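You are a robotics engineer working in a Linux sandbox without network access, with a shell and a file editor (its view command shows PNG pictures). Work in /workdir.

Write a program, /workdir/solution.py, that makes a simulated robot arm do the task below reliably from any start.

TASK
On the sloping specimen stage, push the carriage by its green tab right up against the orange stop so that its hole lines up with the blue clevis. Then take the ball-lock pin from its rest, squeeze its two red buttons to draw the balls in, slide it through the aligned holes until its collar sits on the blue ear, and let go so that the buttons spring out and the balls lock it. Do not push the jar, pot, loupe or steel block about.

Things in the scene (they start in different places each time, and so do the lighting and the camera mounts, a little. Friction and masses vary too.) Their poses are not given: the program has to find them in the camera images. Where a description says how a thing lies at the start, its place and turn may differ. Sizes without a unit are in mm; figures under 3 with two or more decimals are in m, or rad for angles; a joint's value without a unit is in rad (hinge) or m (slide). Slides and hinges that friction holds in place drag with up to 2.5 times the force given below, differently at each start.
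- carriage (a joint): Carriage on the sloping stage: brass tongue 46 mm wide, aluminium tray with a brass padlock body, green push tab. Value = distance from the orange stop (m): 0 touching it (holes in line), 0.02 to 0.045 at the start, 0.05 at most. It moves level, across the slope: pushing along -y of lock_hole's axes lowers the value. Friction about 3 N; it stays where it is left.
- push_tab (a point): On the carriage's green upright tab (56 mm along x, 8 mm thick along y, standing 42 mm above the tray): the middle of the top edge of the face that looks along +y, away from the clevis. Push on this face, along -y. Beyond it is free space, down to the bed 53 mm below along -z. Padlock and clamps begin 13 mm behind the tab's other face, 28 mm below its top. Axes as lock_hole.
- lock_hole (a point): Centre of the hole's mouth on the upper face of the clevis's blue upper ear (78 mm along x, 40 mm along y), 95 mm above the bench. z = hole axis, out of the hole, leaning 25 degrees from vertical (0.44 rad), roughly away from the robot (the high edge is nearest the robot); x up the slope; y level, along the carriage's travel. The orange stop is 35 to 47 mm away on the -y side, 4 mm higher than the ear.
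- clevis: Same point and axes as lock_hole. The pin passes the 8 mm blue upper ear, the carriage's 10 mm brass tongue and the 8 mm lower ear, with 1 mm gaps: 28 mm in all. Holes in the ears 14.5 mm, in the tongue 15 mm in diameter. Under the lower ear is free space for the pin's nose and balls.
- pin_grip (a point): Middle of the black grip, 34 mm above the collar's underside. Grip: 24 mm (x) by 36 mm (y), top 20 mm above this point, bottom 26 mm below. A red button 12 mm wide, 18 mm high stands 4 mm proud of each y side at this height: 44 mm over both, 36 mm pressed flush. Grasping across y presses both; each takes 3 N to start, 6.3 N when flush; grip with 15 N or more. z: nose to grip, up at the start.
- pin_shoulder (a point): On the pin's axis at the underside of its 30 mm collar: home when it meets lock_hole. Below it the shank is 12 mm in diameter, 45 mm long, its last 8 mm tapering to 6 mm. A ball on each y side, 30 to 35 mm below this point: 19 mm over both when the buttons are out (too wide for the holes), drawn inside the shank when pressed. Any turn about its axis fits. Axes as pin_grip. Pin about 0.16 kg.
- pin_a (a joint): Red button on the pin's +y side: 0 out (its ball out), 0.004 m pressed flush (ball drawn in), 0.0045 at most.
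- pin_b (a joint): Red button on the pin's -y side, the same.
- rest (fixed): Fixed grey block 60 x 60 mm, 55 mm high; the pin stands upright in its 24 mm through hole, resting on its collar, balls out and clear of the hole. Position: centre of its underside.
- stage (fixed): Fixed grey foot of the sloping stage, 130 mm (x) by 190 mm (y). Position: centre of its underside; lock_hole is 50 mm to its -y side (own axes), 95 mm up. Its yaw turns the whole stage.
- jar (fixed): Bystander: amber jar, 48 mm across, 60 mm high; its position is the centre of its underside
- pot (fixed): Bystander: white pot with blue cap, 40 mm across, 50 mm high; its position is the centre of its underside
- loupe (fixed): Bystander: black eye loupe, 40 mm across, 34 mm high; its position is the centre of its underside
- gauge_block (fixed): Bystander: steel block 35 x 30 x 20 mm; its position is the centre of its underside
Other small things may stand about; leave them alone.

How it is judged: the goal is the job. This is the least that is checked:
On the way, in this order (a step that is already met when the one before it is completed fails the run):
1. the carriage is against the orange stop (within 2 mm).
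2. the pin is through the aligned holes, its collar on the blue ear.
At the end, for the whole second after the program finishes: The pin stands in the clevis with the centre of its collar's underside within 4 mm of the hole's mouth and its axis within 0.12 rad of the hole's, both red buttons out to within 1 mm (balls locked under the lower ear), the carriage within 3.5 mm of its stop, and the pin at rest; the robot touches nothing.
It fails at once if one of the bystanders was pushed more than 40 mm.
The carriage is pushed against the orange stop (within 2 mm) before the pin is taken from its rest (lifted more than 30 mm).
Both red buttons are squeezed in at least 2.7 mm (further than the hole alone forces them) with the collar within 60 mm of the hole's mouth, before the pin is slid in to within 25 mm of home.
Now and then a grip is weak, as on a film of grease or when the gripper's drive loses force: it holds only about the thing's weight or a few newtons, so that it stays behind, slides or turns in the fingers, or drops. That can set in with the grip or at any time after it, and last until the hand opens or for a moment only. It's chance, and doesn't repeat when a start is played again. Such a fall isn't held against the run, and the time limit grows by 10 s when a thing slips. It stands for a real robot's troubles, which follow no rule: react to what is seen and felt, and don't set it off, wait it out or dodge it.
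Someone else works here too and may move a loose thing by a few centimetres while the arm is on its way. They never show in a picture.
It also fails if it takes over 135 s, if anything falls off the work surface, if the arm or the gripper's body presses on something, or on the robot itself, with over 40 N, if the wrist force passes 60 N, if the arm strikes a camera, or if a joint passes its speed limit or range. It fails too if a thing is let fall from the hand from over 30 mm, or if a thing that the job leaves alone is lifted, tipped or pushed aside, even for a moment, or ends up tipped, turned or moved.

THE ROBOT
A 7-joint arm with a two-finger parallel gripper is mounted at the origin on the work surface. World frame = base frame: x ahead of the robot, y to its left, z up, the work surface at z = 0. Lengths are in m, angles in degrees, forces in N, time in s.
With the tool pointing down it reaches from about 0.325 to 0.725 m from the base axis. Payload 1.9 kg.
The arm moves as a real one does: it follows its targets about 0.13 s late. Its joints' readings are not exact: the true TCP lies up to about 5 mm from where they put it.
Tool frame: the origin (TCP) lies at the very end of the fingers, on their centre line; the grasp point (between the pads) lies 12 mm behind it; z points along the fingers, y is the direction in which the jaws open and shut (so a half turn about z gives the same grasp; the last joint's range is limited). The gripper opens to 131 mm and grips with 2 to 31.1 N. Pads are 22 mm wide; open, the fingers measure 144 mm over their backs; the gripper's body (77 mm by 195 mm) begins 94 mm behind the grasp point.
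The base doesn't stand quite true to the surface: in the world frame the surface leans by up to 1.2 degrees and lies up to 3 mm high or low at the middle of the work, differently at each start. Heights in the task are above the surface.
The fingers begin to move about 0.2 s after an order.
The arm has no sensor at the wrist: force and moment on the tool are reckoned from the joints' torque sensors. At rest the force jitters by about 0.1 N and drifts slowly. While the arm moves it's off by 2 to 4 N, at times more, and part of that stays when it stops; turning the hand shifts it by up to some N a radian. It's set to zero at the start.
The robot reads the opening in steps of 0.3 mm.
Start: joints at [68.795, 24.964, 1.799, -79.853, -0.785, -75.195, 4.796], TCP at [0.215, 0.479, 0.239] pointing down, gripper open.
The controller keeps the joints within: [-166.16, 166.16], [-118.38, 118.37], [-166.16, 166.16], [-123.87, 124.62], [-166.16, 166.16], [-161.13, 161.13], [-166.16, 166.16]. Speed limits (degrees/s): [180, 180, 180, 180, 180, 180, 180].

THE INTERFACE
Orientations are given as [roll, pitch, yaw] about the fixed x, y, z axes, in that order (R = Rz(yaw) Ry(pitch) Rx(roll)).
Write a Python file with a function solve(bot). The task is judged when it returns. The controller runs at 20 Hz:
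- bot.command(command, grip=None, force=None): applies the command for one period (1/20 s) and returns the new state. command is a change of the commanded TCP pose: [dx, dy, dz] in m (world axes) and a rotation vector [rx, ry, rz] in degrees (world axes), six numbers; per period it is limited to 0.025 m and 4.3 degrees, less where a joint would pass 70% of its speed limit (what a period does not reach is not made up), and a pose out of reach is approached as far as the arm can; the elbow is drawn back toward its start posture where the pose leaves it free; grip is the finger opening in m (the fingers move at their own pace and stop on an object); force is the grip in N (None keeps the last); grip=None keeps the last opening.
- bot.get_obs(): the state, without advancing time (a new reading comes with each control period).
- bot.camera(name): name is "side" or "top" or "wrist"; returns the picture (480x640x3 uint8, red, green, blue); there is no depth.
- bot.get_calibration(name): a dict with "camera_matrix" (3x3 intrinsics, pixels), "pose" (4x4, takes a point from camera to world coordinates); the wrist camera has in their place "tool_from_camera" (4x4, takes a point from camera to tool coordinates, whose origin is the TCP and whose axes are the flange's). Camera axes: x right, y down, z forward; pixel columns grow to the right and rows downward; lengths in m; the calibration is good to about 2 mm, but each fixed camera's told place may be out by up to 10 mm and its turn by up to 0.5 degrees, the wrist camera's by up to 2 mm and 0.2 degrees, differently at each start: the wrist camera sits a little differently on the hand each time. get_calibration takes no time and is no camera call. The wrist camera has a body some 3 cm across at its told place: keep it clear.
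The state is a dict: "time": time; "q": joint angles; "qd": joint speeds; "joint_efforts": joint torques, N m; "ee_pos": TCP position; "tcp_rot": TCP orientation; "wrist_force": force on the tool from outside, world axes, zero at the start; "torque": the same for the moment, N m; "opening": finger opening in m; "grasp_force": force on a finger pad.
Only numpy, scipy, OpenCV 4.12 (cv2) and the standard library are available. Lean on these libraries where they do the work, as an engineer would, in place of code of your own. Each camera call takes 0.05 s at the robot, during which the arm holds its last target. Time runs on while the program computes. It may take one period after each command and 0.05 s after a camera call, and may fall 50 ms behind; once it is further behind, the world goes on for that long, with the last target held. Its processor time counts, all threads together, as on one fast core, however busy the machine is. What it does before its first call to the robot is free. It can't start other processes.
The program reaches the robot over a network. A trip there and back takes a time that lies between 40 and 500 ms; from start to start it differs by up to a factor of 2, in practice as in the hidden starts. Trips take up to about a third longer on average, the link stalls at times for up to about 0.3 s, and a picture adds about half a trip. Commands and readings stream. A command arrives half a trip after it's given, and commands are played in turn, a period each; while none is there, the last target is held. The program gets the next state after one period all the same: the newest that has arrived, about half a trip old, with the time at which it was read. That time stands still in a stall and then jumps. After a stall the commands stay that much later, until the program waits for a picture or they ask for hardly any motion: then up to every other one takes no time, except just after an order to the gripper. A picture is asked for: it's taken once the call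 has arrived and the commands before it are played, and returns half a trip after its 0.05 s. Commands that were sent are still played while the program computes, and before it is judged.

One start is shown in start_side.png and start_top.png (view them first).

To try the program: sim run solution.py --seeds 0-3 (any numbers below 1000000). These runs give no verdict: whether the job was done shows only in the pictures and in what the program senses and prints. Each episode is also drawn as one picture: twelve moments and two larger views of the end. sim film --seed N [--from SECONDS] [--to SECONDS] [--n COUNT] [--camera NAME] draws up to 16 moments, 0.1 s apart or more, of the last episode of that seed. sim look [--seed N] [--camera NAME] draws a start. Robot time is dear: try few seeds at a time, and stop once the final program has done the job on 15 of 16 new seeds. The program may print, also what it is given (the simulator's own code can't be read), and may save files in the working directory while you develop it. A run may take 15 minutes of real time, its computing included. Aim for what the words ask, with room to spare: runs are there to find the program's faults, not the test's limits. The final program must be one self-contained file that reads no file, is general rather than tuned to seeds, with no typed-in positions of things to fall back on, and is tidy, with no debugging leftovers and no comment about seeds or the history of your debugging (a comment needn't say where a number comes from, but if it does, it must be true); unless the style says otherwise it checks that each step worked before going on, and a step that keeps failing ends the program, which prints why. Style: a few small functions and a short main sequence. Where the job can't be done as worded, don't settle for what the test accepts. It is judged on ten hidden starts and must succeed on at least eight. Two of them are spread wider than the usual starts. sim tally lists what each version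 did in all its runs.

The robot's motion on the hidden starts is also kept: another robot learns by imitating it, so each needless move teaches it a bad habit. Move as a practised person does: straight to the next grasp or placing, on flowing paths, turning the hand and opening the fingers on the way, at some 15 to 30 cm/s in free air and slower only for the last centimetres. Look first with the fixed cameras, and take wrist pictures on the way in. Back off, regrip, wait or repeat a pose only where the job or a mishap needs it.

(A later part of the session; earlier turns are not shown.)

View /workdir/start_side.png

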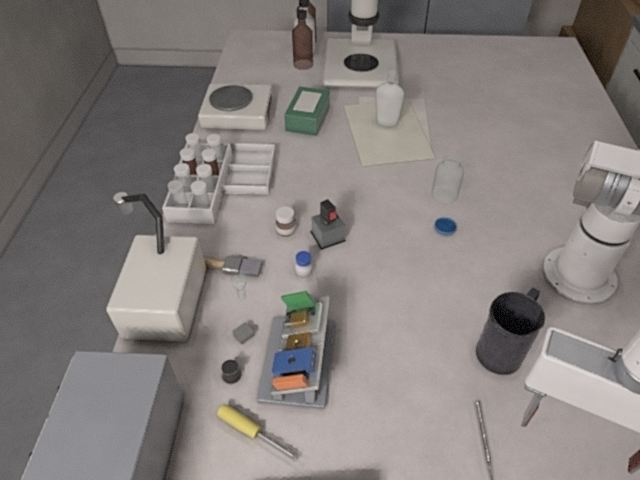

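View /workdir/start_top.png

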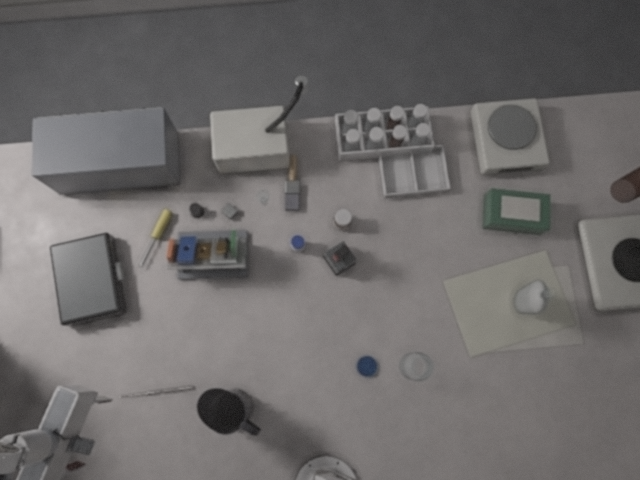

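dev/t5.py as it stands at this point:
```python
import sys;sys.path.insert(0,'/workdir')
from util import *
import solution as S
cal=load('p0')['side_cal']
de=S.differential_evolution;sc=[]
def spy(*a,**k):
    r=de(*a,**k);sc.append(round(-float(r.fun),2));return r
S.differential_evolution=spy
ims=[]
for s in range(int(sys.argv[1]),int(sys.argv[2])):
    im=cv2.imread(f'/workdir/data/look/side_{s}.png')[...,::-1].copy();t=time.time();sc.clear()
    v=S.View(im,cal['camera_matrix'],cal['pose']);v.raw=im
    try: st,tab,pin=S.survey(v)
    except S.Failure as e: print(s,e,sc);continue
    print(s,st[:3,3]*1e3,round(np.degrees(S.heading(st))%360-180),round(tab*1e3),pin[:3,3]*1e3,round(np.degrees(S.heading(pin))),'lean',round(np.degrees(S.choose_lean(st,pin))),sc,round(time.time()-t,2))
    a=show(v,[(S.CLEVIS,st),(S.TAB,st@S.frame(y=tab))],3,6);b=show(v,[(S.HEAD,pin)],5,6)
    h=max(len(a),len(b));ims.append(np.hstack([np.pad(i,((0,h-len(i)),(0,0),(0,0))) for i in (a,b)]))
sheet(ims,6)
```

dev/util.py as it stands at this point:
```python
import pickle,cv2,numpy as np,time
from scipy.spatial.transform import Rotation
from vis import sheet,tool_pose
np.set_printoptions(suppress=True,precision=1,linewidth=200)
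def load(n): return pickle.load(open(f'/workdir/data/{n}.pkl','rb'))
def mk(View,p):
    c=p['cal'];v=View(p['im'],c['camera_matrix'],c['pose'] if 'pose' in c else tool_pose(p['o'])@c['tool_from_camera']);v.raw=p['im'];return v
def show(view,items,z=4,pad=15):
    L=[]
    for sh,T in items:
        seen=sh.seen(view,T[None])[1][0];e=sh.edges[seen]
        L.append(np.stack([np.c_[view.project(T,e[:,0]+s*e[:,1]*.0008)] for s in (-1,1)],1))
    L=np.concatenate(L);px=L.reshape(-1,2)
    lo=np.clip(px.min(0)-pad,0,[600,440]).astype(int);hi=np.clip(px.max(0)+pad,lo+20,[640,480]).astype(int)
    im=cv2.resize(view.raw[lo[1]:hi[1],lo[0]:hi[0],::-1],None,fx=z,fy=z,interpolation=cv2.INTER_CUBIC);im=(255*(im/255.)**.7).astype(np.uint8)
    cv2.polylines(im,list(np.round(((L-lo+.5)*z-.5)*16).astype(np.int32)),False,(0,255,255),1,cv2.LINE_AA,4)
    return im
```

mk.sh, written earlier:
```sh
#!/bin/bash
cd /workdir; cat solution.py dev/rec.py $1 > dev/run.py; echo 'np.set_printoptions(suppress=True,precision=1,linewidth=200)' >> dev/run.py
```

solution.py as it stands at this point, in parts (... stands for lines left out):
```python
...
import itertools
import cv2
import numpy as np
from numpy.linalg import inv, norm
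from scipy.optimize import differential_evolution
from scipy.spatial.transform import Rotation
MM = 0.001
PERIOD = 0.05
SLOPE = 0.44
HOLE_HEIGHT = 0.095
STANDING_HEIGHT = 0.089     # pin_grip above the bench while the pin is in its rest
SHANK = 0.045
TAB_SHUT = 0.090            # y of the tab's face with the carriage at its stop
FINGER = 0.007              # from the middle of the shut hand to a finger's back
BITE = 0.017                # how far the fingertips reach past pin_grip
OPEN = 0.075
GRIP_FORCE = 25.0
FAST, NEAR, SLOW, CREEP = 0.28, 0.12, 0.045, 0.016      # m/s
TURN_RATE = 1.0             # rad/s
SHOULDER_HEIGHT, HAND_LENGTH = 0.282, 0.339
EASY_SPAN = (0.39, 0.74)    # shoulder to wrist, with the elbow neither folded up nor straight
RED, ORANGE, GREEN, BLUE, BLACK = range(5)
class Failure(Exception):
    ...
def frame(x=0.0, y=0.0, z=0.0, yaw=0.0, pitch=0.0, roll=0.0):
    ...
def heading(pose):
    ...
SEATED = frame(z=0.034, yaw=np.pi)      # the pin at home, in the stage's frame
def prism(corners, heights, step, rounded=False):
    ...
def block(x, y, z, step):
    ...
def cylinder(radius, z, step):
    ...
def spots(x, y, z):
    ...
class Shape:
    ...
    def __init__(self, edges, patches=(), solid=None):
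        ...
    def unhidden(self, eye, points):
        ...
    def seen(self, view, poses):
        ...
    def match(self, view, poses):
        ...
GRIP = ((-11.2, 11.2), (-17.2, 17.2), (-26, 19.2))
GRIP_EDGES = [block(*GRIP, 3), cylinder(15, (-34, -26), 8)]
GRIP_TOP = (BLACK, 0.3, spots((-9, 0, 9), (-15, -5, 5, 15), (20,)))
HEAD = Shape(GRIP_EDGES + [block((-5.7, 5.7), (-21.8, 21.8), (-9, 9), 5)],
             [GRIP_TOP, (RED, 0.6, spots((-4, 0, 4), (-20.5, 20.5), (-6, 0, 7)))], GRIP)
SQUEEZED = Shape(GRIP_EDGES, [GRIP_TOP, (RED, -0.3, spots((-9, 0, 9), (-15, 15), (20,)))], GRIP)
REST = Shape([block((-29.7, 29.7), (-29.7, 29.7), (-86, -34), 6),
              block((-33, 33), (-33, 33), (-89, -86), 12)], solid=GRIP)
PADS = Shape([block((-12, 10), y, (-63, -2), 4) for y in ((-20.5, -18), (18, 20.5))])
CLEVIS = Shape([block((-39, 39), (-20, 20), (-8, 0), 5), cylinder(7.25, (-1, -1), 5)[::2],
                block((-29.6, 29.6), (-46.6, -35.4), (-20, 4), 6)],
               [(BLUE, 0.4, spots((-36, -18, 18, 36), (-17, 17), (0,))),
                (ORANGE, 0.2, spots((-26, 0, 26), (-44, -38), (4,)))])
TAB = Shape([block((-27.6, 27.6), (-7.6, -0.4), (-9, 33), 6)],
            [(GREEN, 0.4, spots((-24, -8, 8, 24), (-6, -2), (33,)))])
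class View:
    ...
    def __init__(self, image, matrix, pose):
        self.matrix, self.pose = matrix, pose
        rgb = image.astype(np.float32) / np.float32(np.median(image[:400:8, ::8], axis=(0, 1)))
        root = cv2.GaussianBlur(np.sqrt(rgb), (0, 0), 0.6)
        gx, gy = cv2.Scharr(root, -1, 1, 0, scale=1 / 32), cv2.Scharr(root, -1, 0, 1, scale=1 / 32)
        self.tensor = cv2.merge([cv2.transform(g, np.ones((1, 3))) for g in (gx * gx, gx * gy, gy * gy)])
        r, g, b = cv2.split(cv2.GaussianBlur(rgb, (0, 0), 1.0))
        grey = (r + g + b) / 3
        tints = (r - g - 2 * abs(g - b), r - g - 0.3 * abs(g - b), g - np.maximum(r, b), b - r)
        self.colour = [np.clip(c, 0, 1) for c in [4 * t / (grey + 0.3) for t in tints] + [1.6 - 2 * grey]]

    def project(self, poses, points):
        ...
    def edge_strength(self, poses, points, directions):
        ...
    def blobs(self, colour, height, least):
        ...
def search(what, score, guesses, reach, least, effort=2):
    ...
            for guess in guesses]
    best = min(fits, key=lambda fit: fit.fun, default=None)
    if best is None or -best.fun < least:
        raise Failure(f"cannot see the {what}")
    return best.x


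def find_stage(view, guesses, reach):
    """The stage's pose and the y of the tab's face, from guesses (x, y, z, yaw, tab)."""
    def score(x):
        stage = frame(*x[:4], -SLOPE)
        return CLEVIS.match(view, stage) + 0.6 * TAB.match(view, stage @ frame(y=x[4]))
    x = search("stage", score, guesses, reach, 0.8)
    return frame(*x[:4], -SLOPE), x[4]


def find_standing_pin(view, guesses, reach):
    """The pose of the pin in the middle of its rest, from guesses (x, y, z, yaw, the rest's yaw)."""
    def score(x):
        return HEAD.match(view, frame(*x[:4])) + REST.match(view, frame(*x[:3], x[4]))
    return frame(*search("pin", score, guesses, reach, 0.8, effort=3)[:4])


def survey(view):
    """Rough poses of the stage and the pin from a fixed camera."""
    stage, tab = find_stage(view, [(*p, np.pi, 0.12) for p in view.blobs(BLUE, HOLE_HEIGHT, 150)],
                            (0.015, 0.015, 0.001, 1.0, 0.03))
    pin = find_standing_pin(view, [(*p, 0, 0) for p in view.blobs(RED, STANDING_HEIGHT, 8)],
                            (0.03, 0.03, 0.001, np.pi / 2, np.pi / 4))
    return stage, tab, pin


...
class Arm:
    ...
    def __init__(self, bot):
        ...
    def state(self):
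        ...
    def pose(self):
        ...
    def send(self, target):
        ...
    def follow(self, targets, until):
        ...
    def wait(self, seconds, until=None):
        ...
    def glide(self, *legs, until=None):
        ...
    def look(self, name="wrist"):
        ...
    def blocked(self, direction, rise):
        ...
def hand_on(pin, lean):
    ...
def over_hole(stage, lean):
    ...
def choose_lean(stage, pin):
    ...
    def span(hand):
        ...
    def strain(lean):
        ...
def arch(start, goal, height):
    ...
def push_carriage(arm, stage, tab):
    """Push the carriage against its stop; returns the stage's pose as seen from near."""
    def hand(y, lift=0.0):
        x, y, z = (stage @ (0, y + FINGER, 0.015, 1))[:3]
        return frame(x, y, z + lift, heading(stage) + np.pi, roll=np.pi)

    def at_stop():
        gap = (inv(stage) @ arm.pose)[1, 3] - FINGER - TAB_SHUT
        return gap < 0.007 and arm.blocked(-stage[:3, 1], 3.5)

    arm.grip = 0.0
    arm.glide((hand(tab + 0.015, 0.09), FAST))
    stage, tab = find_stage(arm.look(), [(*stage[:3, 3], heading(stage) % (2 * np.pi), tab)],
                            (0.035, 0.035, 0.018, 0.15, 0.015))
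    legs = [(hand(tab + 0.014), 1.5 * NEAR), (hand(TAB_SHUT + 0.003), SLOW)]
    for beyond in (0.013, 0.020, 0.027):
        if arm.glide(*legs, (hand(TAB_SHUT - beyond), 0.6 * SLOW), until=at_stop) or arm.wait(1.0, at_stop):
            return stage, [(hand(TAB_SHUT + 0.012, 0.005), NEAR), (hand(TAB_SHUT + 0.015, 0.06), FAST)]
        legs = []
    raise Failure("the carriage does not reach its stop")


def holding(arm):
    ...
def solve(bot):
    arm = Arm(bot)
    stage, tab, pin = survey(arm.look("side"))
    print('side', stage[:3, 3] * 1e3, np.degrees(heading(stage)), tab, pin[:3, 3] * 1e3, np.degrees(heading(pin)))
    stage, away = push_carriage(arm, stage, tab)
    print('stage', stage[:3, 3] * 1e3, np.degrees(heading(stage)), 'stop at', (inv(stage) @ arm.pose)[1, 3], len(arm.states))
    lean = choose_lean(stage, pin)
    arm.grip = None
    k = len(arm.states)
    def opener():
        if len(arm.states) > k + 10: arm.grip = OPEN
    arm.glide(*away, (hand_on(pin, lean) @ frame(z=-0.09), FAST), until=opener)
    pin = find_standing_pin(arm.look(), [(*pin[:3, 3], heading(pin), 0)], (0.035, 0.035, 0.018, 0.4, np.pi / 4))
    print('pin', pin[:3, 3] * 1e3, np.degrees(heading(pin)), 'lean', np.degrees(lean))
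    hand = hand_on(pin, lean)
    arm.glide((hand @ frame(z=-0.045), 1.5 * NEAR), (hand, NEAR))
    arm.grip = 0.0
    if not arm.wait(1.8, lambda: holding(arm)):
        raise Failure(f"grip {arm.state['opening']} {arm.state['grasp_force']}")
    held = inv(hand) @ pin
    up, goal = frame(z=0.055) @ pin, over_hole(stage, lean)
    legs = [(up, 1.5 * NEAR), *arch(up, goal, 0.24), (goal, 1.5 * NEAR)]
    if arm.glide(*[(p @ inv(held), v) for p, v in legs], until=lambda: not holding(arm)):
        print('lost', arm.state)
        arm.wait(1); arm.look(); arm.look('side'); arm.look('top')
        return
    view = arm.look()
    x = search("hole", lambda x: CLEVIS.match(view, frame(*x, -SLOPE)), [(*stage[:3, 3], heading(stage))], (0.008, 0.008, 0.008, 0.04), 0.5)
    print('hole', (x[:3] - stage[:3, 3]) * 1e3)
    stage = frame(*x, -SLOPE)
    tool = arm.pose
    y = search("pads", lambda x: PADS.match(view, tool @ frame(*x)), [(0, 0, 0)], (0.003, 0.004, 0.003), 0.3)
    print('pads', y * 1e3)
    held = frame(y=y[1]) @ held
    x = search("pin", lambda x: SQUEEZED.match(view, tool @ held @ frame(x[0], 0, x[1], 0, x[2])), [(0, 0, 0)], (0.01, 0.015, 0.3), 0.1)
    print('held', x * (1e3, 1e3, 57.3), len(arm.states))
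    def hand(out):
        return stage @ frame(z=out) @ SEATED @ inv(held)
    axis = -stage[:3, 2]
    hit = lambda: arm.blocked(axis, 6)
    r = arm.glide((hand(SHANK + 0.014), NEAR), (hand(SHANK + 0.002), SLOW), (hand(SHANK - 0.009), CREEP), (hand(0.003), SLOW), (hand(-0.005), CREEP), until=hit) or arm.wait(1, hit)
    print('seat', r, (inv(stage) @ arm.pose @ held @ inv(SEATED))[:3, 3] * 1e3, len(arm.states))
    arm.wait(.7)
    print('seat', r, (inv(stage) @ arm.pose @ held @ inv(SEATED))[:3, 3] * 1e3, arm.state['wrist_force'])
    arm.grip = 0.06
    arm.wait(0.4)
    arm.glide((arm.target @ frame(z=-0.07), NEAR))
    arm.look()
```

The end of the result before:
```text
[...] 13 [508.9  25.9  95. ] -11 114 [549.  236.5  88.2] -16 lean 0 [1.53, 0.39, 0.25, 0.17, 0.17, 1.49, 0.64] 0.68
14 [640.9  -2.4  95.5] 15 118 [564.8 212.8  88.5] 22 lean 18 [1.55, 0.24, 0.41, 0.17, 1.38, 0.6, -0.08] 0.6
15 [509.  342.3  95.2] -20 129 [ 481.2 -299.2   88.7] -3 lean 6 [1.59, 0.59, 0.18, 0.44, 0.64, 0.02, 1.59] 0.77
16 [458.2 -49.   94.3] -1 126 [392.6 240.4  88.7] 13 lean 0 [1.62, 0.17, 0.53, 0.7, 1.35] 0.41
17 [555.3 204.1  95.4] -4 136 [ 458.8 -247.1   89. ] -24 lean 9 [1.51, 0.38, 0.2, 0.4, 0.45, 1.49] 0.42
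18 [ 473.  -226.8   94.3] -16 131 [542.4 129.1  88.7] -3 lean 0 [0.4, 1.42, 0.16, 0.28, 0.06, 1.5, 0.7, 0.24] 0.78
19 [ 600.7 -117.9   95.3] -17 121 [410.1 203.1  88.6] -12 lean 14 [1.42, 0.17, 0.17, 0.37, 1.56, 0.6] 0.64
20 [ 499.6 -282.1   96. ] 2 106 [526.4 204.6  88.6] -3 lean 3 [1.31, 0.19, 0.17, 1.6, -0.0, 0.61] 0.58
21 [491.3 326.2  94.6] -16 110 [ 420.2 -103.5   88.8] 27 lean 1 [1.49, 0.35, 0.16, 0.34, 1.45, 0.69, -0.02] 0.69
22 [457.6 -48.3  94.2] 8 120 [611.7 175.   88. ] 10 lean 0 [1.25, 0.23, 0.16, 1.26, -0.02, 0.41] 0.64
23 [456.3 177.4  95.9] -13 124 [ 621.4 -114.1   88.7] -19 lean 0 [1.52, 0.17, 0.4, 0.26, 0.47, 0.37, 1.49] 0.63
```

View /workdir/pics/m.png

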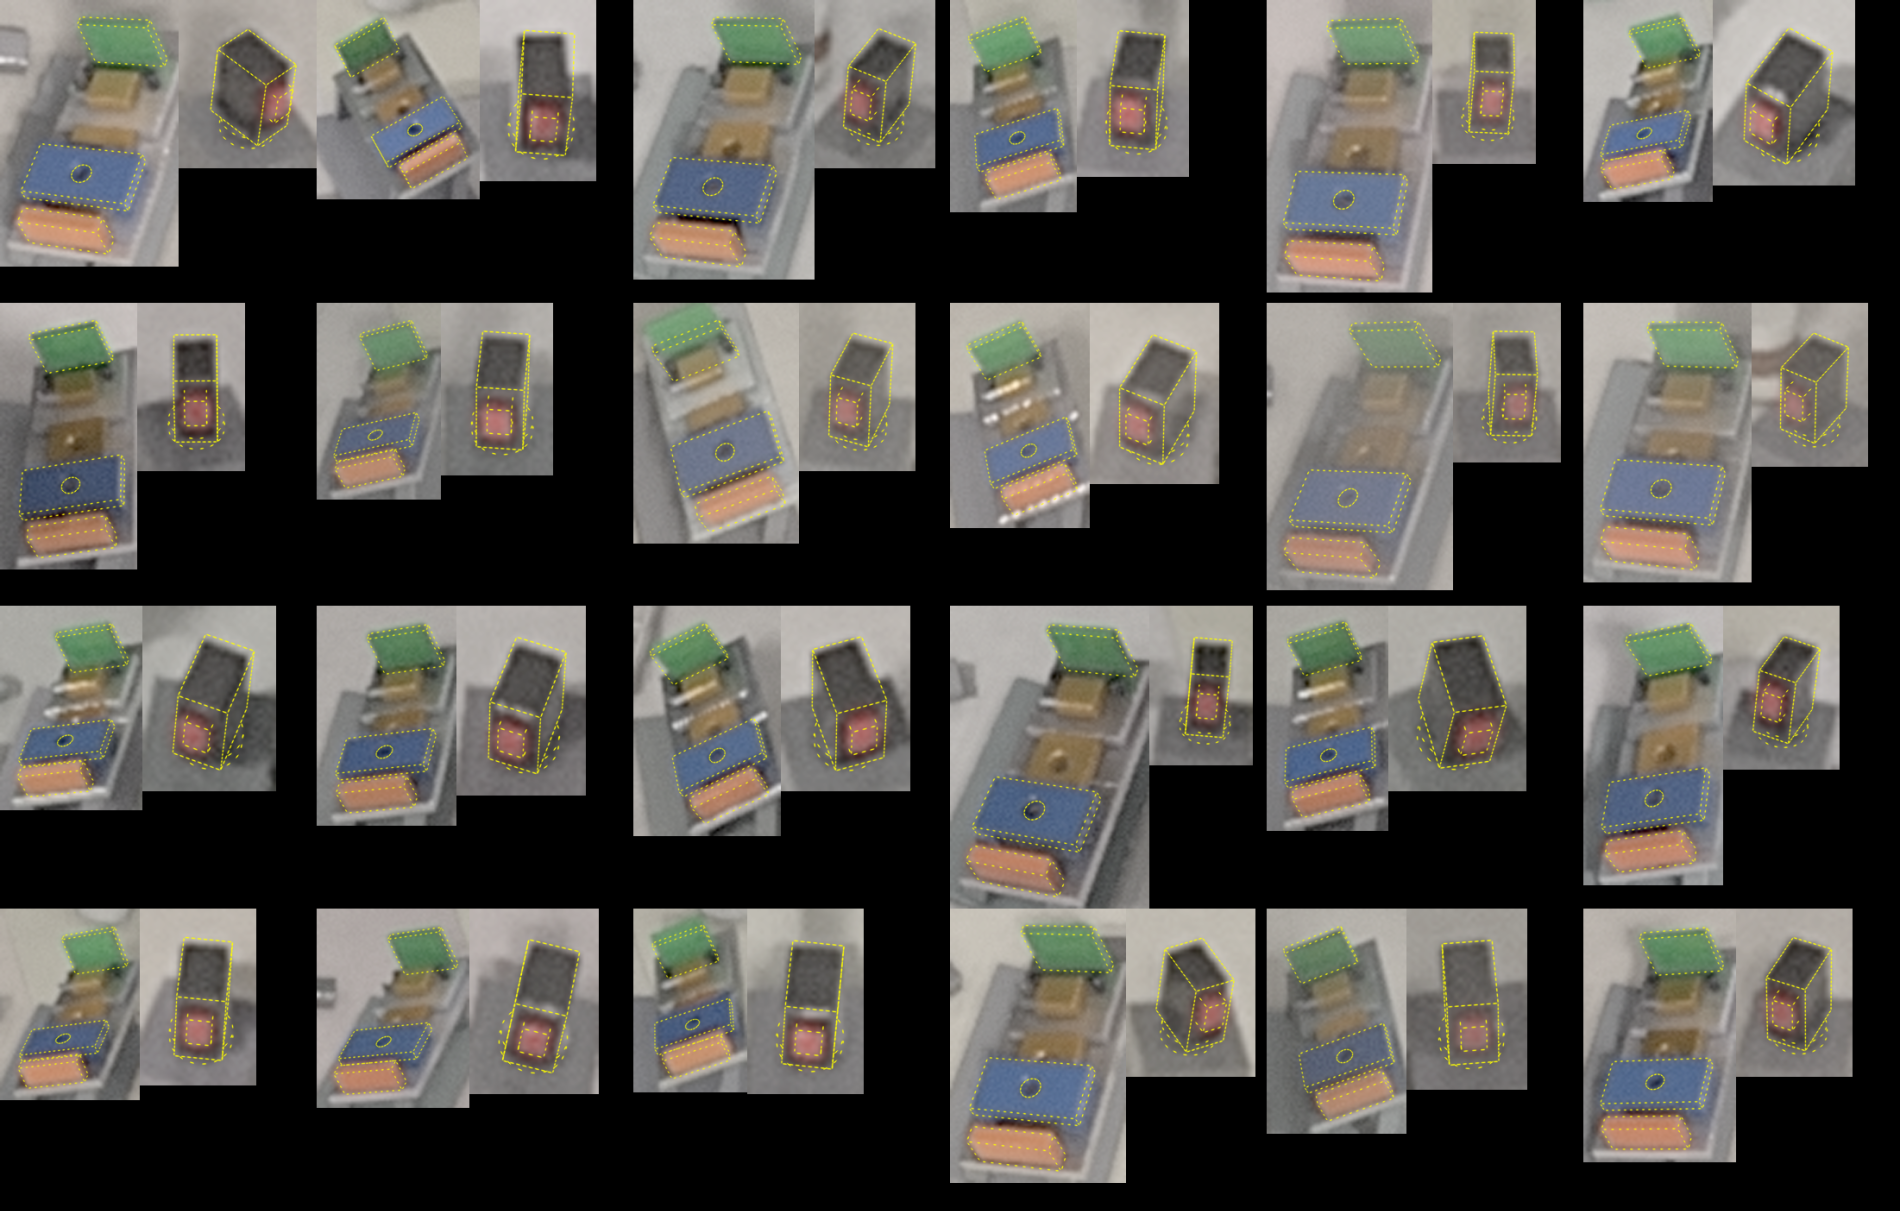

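```bash
cd /workdir; python3 - <<'E'
s=open('solution.py').read()
a=s.index("def find_stage(");b=s.index("def find_standing_pin")
s=s[:a]+'''def find_stage(view, guesses, reach):
    """The stage's pose, from guesses (x, y, z, yaw)."""
    return frame(*search("clevis", lambda x: CLEVIS.match(view, frame(*x, -SLOPE)), guesses, reach, 0.6), -SLOPE)


def find_tab(view, stage):
    """The y of the tab's face in the stage's frame."""
    return search("tab", lambda x: TAB.match(view, stage @ frame(*x)), [(0, TAB_SHUT + 0.025, 0)],
                  (0.003, 0.03, 0.002), 0.3, effort=3)[1]


'''+s[b:]
s=s.replace('''    stage, tab = find_stage(view, [(*p, np.pi, 0.12) for p in view.blobs(BLUE, HOLE_HEIGHT, 150)],
                            (0.015, 0.015, 0.001, 1.0, 0.03))
''','''    stage = find_stage(view, [(*p, np.pi) for p in view.blobs(BLUE, HOLE_HEIGHT, 150)], (0.02, 0.02, 0.001, 1.2))
''').replace("return stage, tab, pin","return stage, find_tab(view, stage), pin")
s=s.replace('''    stage, tab = find_stage(arm.look(), [(*stage[:3, 3], heading(stage) % (2 * np.pi), tab)],
                            (0.035, 0.035, 0.018, 0.15, 0.015))
''','''    view = arm.look()
    stage = find_stage(view, [(*stage[:3, 3], heading(stage))], (0.035, 0.035, 0.018, 0.15))
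    tab = find_tab(view, stage)
''')
s=s.replace('''        rgb = image.astype(np.float32) / np.float32(np.median(image[:400:8, ::8], axis=(0, 1)))
''','''        dark, bench = np.float32(np.percentile(image[:400:4, ::4], (0.5, 50), axis=(0, 1)))
        haze = max(dark.min() - 0.15 * bench.mean(), 0)
        rgb = np.maximum(image.astype(np.float32) - haze, 0) / (bench - haze)
''')
open('solution.py','w').write(s)
E
cd dev; python3 t5.py 0 24; cd ..; dev/mk.sh; sim run dev/run.py --seeds 4-5
```

```text
0 [464.8 290.8  94.4] -18 111 [456.1 -70.8  88.6] 46 lean 0 [1.06, 0.18, 0.36, 0.21, 0.24, 1.34, 0.35, -0.28, 0.42, 0.74] 0.61
1 [ 429.5 -241.9   94.3] 20 125 [500.8 173.7  89.3] -1 lean 0 [1.17, 0.23, 0.36, 1.46, -0.08, 0.68, 0.92] 0.46
2 [488.9 296.3  94.1] -17 124 [ 497.8 -120.5   89.5] -27 lean 0 [1.0, 0.16, 0.34, 0.21, 0.3, 1.45, 0.49, 0.69] 0.45
3 [476.2 -99.4  94.5] 4 118 [577.8  69.5  88.6] -2 lean 0 [0.29, 1.06, 0.35, 0.2, 0.37, 1.52, 0.53, -0.06, 0.71] 0.73
4 [445.1 318.5  94.2] -13 128 [ 490.9 -235.1   88.2] 1 lean 0 [1.05, 0.27, 0.23, 0.36, 0.04, 1.53, 0.71] 0.54
5 [ 582.6 -129.1   95.2] -11 117 [537.1 208.2  89.4] -27 lean 11 [0.36, 1.0, 0.34, 0.17, 0.75, 0.05, 1.3, 0.78] 0.51
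6 [441.8 171.4  94.1] -3 131 [632.2 -77.6  88.2] 5 lean 0 [1.01, 0.17, 0.36, 0.24, 1.57, -0.1, 0.6, 0.84] 0.66
7 [ 564.6 -226.4   94.7] -9 129 [582.9  82.6  89.3] -1 lean 13 [0.85, 0.27, 0.18, 0.18, 1.49, 0.49, 0.61] 0.47
8 [465.7 192.7  94.5] 14 86 [ 561.2 -101.4   88.6] -16 lean 0 [0.95, 0.26, 0.09, 0.16, 1.3, -0.05, 0.31, 0.42, 0.74] 0.76
9 [548.9 -65.4  94.1] 12 124 [576.3 128.7  89.3] -21 lean 2 [1.09, 0.33, 0.29, 0.21, 0.54, -0.02, 1.32, 0.73] 0.62
10 [601.2 315.   94.1] -14 125 [ 508.3 -148.3   88.1] 4 lean 24 [0.78, 0.27, 0.13, 0.3, 0.24, 1.39, 0.35] 0.54
11 [423.3 304.3  94.1] -16 119 [ 586.4 -179.1   89.4] -28 lean 0 [1.02, 0.33, 0.24, 0.35, 0.39, 1.2, 0.68] 0.45
12 [529.3 -66.5  94.9] -13 113 [501.2 211.6  88.3] -18 lean 0 [1.07, 0.24, 0.38, 0.13, 1.39, 0.63, 0.76] 0.55
13 [509.   25.9  94.8] -9 116 [549.  236.7  88.9] -14 lean 0 [1.07, 0.26, 0.11, 0.35, 0.2, 1.51, 0.68, 0.81] 0.57
14 [640.9  -3.3  94.7] 15 121 [564.8 212.8  88.5] 22 lean 18 [1.1, 0.21, 0.23, 0.34, 1.38, 0.6, -0.08, 0.75] 0.59
15 [509.1 342.   94.5] -19 130 [ 481.3 -299.    88.8] -3 lean 6 [1.09, 0.42, 0.37, 0.32, 0.65, 0.02, 1.6, 0.85] 0.62
16 [459.7 -47.5  95.6] 1 130 [392.7 240.6  89.1] 13 lean 0 [1.17, 0.1, 0.41, 0.75, 1.42, 0.8] 0.3
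17 [555.9 204.1  94.9] -3 137 [ 458.8 -247.1   89. ] -24 lean 9 [1.0, 0.16, 0.38, 0.31, 0.45, 1.49, 0.86] 0.34
18 [ 472.4 -225.4   95.5] -18 133 [542.6 128.9  88.2] 1 lean 0 [0.37, 0.97, 0.36, 0.18, 0.09, 1.52, 0.69, 0.79] 0.58
19 [ 600.6 -119.5   94.3] -18 121 [409.8 202.1  89. ] -12 lean 14 [1.0, 0.07, 0.36, 0.42, 1.61, 0.65, 0.81] 0.49
20 [ 501. -282.   96.] 6 123 [526.4 204.8  88.9] -3 lean 3 [0.96, 0.23, 0.34, 0.28, 1.61, 0.02, 0.64, 0.6] 0.62
21 [491.4 326.   94.1] -16 112 [ 420.  -104.1   88.4] 27 lean 1 [1.04, 0.16, 0.31, 0.21, 1.46, 0.69, -0.01, 0.79] 0.62
22 [455.4 -48.7  94.9] 6 117 [611.7 175.5  88.9] 10 lean 0 [0.91, 0.17, 0.29, 1.31, -0.01, 0.42, 0.61] 0.57
23 [456.  176.6  95. ] -13 126 [ 622.  -113.6   89.6] -17 lean 0 [1.08, 0.35, 0.31, 0.3, 0.52, 0.37, 1.53, 0.8] 0.51
seed 4: ran (22.96 s, 0.73 s of it while the program computed)
  peaks (forces smoothed over 0.04 s; joint_speed as a share of its limit): {'wrist_N': 20.33, 'joint_speed': 0.26}
  printed:
    side [438.8 314.   94.7] 163.79754964688527 0.13147533508260403 [ 451.6 -254.    89.1] -2.276866940784633
    stage [446.3 317.2  96.1] 163.0031363578674 stop at 0.09929301508277033 100
    pin [ 454.6 -256.8   94.8] 0.8973529515964112 lean 0.0
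    hole [-2.  -0.1  0.2]
    pads [ 1.1 -0.4 -2.3]
    held [1.1 0.8 2.3] 259
    seat True [-0.7 -0.2  1.1] 316
    seat True [-0.8 -0.2  1.1] [ 5.2  1.3 18.5]
    saved r 2
seed 5: ran (24.7 s, 0.67 s of it while the program computed)
  peaks (forces smoothed over 0.04 s; joint_speed as a share of its limit): {'wrist_N': 26.56, 'joint_speed': 0.34}
  printed:
    side [ 574.6 -151.1   94.6] 169.91584957036417 0.13124385368246602 [536.4 200.5  89.7] -29.14509278990357
    stage [ 578.7 -162.    91.5] 171.22549395057584 stop at 0.09827505324170285 144
    pin [541.2 194.2  94.1] -29.36180966538743 lean 11.459155902616466
    hole [-1.8 -0.2 -6.4]
    pads [ 1.8  0.5 -0.8]
    held [-1.5 -4.7 -0.1] 291
    seat True [-0.2  0.5 10.3] 344
    seat True [-1.6  0.8 10.1] [ 8.7 -0.6 27.6]
    saved r 3
seed 4 drawn, picture: /workdir/pics/film_7_4.png
seed 5 drawn, picture: /workdir/pics/film_7_5.png
2 run
```

View /workdir/pics/film_7_5.png

```bash
cd /workdir/dev; python3 - <<'E'
from util import *
ims=[]
for k,a in ((2,285),(3,315)):
    d=load(f'r{k}');ims+=[cv2.resize(p['im'][120:380,230:520,::-1],None,fx=2.1,fy=2.1,interpolation=cv2.INTER_CUBIC) for p in d['pics'][2:]]
    i0=d['pics'][3]['i'];C=np.cumsum([l[0][:3] for l in d['log']],0);C=C-C[i0-1]+d['pics'][3]['o']['ee_pos'];T=tool_pose(d['pics'][3]['o'])
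    for i in range(a,a+55,2):
        o=d['log'][i][2];print(i,o['time'],(C[i]-T[:3,3])@T[:3,:3]*1e3,(o['ee_pos']-T[:3,3])@T[:3,:3]*1e3,o['wrist_force']@T[:3,:3],o['tcp_rot'],round(o['opening']*1e3,1),round(o['grasp_force'],1))
sheet(ims,3)
E
```

View /workdir/pics/m.png

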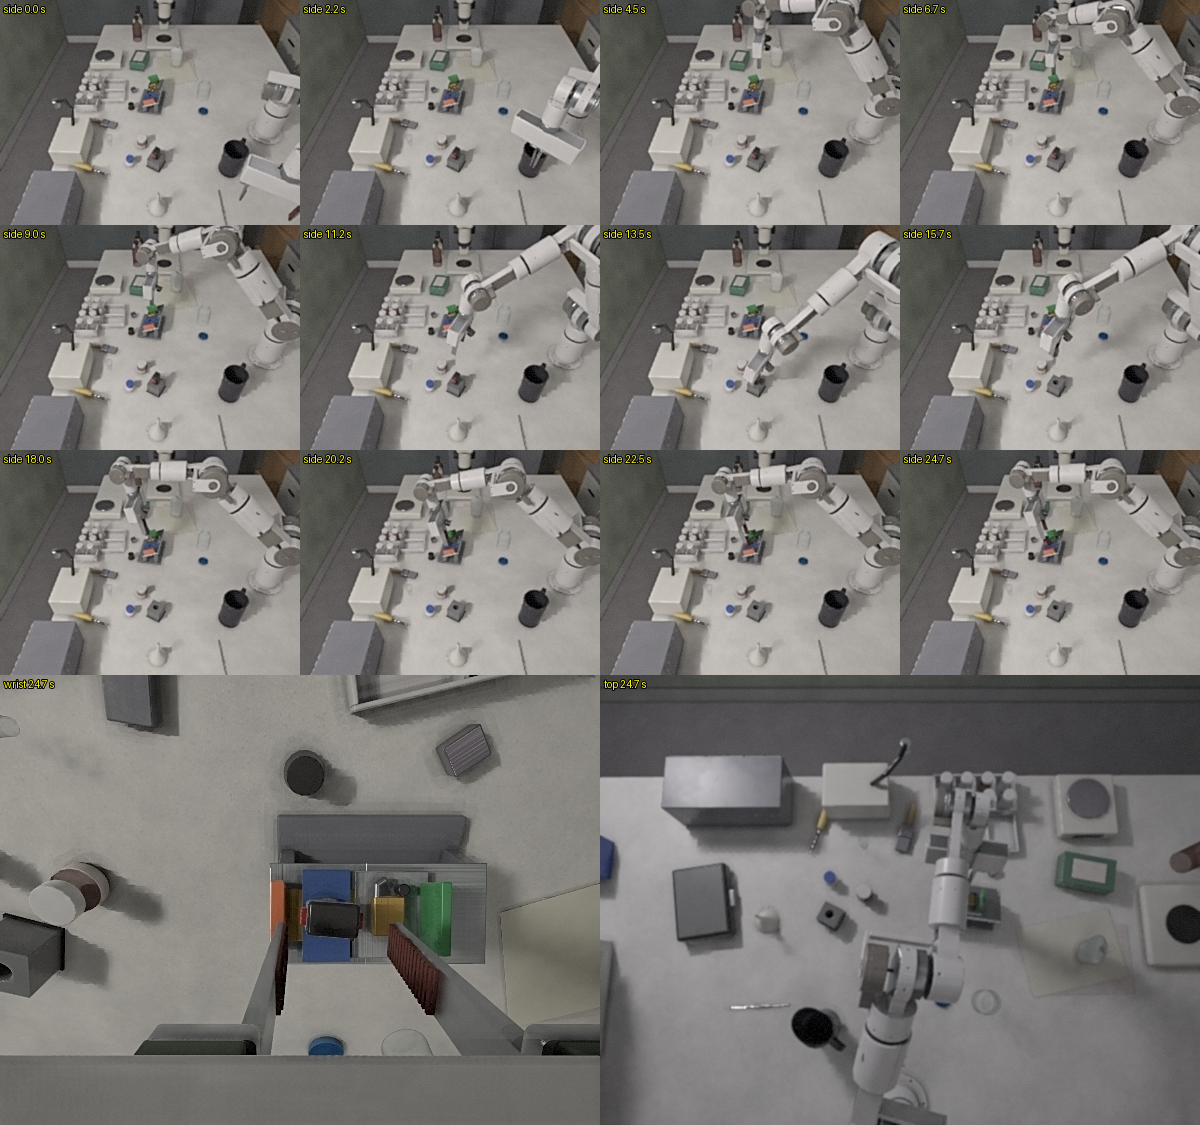

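```text
285 17.4 [10.3  0.3 50.1] [10.4  0.4 34.6] [ 3.1 -5.6 -1.8] [180.   25.3 -16.7] 36.2 24.8
287 17.525 [10.3  0.3 54.6] [10.4  0.4 36.6] [ 1.9 -6.8 -0.9] [180.   25.3 -16.7] 36.2 24.8
289 17.6167 [10.3  0.3 59.1] [10.4  0.3 38.6] [ 1.4 -6.3 -1.5] [180.   25.3 -16.7] 36.2 24.8
291 17.7167 [10.3  0.3 63.6] [10.4  0.3 41.8] [ 1.6 -5.3 -1.3] [180.   25.3 -16.7] 36.2 24.8
293 17.8167 [10.3  0.3 67.7] [10.3  0.3 45.7] [ 1.9 -5.9 -2.2] [180.   25.3 -16.7] 36.2 24.8
295 17.9 [10.3  0.3 70.9] [10.2  0.3 49.2] [ 1.9 -5.6 -1.3] [180.   25.2 -16.7] 36.2 24.8
297 17.9833 [10.3  0.3 73.1] [10.2  0.3 52.7] [ 1.6 -5.4 -1. ] [180.   25.2 -16.7] 36.2 24.8
299 18.075 [10.3  0.4 74.8] [10.2  0.2 56.5] [ 1.1 -4.8 -1.2] [-180.    25.2  -16.7] 36.2 24.8
301 18.2167 [10.3  0.4 76.4] [10.2  0.3 63. ] [ 1.7 -3.8 -0.1] [180.   25.2 -16.7] 36.2 24.8
303 18.3083 [10.3  0.4 77.7] [10.2  0.4 67. ] [ 3.1 -4.9 -1. ] [180.   25.2 -16.7] 36.2 24.8
305 18.3583 [10.3  0.4 78.6] [10.2  0.4 68.9] [ 4.1 -5.1 -1.8] [180.   25.3 -16.7] 36.2 24.8
307 18.525 [10.3  0.4 79. ] [10.4  0.3 72.8] [ 1.8 -3.7 -2.8] [180.   25.2 -16.7] 36.2 24.8
309 18.6167 [10.3  0.4 79. ] [10.9  0.2 72.9] [ 0.5 -3.4 -6.8] [-179.9   25.1  -16.7] 36.2 24.8
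311 18.7 [10.3  0.4 79. ] [10.9  0.2 72.9] [ -1.5  -3.1 -11.1] [-179.9   25.1  -16.7] 36.2 24.7
313 18.825 [10.3  0.4 79. ] [10.9  0.2 73. ] [ -3.2  -3.6 -15.9] [-179.8   25.   -16.7] 36.2 24.7
315 18.9167 [10.3  0.4 79. ] [11.   0.2 73. ] [ -3.8  -2.8 -17.9] [-179.8   25.   -16.7] 36.2 24.7
317 18.9667 [10.3  0.4 79. ] [11.   0.2 73. ] [ -3.8  -2.9 -18.5] [-179.8   24.9  -16.7] 36.2 24.7
319 19.1167 [10.3  0.4 79. ] [11.   0.2 73. ] [ -3.8  -2.5 -18.6] [-179.7   24.9  -16.7] 36.2 24.7
321 19.2 [10.3  0.4 79. ] [11.   0.2 73. ] [ -3.7  -2.7 -18.8] [-179.7   24.9  -16.7] 36.2 24.7
323 19.275 [10.3  0.4 79. ] [11.   0.2 73. ] [ -3.7  -2.8 -18.7] [-179.7   24.9  -16.8] 36.2 24.7
325 19.4167 [10.3  0.4 79. ] [11.   0.2 73. ] [ -3.7  -2.7 -18.8] [-179.7   24.9  -16.7] 36.2 24.7
327 19.4917 [10.3  0.4 79. ] [11.   0.2 73. ] [ -3.7  -2.8 -18.9] [-179.7   24.9  -16.7] 36.2 24.7
329 19.6167 [10.3  0.4 79. ] [11.   0.2 73. ] [ -3.7  -3.  -18.8] [-179.7   24.9  -16.7] 36.2 24.7
331 19.7083 [10.3  0.4 79. ] [11.   0.2 73. ] [ -3.8  -3.  -18.9] [-179.7   24.9  -16.7] 36.2 24.7
333 19.8 [10.3  0.4 78.9] [11.   0.2 73. ] [ -3.8  -3.  -18.8] [-179.7   24.9  -16.8] 36.2 24.7
335 19.875 [10.3  0.4 77.5] [11.   0.2 73. ] [ -3.8  -3.  -18.8] [-179.7   24.9  -16.7] 36.2 24.7
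337 20.0 [10.3  0.3 72.6] [11.5  0.6 76.6] [ 2.5 -2.4 -2.2] [-179.9   25.   -16.8] 46.3 0.0
339 20.125 [10.3  0.3 63.5] [ 9.9  0.6 80.2] [ 0.5 -5.4 -1.4] [179.9  25.3 -16.7] 58.9 0.0
315 19.0917 [15.3  0.5 50.5] [17.6  0.9 39.5] [ 4.4  1.5 -0.4] [-180.    13.8   -8.4] 35.9 25.0
317 19.1917 [14.5  0.5 54.4] [17.2  0.9 41.2] [ 2.7 -0.1 -0.9] [-180.    13.8   -8.4] 35.9 25.0
319 19.2667 [13.6  0.5 58.7] [17.   0.9 42.4] [ 3.8  0.5 -1.7] [-180.    13.8   -8.4] 35.9 25.0
321 19.3917 [12.7  0.6 63.1] [16.6  0.9 44.4] [ 6.2  0.3 -0.3] [-180.    13.8   -8.4] 35.9 25.0
323 19.4417 [11.8  0.6 67.5] [16.4  0.9 45.2] [ 5.8  1.9 -1.4] [-180.    13.8   -8.4] 35.9 25.0
325 19.6 [11.   0.6 71.9] [15.7  0.9 48.8] [ 5.6  0.8 -0.9] [-180.    13.8   -8.4] 35.9 25.0
327 19.7 [10.1  0.6 76. ] [15.1  1.  52. ] [ 5.6  0.1 -1.8] [-180.    13.8   -8.4] 35.9 25.0
329 19.7917 [ 9.4  0.6 79.3] [14.3  1.  55.7] [ 5.2  0.6 -1. ] [180.   13.8  -8.4] 35.9 25.0
331 19.8917 [ 9.   0.6 81.7] [13.3  1.  60. ] [3.6 2.4 0.4] [-180.    13.8   -8.4] 35.9 25.0
333 19.9583 [ 8.6  0.6 83.4] [12.8  0.9 62.9] [ 4.4  1.2 -0.4] [-180.    13.8   -8.4] 35.9 25.0
335 20.075 [ 8.3  0.6 85. ] [11.8  0.9 68. ] [ 2.9 -0.1 -0.3] [-180.    13.8   -8.4] 35.9 25.0
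337 20.1833 [ 8.   0.6 86.4] [10.8  1.1 72.7] [ 4.5  0.5 -1.8] [-180.    13.8   -8.4] 35.9 25.0
339 20.2667 [ 7.9  0.6 86.9] [10.8  1.1 72.8] [  3.7   0.7 -11.1] [180.   13.5  -8.5] 35.9 25.0
341 20.3917 [ 7.9  0.6 86.9] [11.2  1.2 73. ] [  3.4  -0.1 -16.5] [179.9  13.1  -8.5] 35.9 25.0
343 20.4917 [ 7.9  0.6 86.9] [11.6  1.3 73.1] [  4.2  -0.8 -20.4] [179.9  12.9  -8.5] 35.9 25.0
345 20.5917 [ 7.9  0.6 86.9] [11.7  1.3 73.2] [  4.3  -1.2 -23.9] [179.9  12.7  -8.5] 35.9 25.0
347 20.7 [ 7.9  0.6 86.9] [11.9  1.3 73.2] [  3.1  -0.6 -26.8] [179.9  12.5  -8.5] 35.9 25.0
349 20.775 [ 7.9  0.6 86.9] [11.9  1.4 73.2] [  2.4  -1.  -28.1] [179.9  12.5  -8.6] 35.9 25.0
351 20.8833 [ 7.9  0.6 86.9] [11.9  1.4 73.2] [  1.9  -0.5 -28.7] [179.9  12.4  -8.5] 35.9 25.0
353 20.975 [ 7.9  0.6 86.9] [12.   1.4 73.2] [  1.7  -0.7 -28.9] [179.9  12.4  -8.5] 35.9 25.0
355 21.0667 [ 7.9  0.6 86.9] [11.9  1.4 73.3] [  2.   -0.7 -29.1] [179.9  12.4  -8.5] 35.9 25.0
357 21.1917 [ 7.9  0.6 86.9] [11.9  1.3 73.3] [  2.   -0.5 -29.1] [179.9  12.4  -8.5] 35.9 25.0
359 21.2917 [ 7.9  0.6 86.9] [12.   1.3 73.2] [  2.2  -0.4 -29.2] [179.9  12.4  -8.5] 35.9 25.0
361 21.3917 [ 7.9  0.6 86.8] [11.9  1.4 73.3] [  2.2  -0.6 -29.2] [179.9  12.4  -8.5] 35.9 25.0
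363 21.5 [ 7.9  0.6 85.4] [11.9  1.3 73.2] [  2.2  -0.7 -29.3] [179.9  12.4  -8.5] 35.9 25.0
365 21.5833 [ 7.9  0.6 80.4] [12.4  2.1 74.3] [  4.2   0.4 -14.8] [179.8  12.3  -8.5] 37.5 5.6
367 21.7 [ 7.9  0.6 71.4] [ 8.   1.6 87. ] [ 6.1 -0.1  0.1] [180.   13.7  -8.4] 55.3 0.0
369 21.775 [ 7.9  0.6 59.9] [ 8.1  1.7 86.7] [ 4.6  0.5 -1.6] [179.9  13.7  -8.4] 59.2 0.0
```

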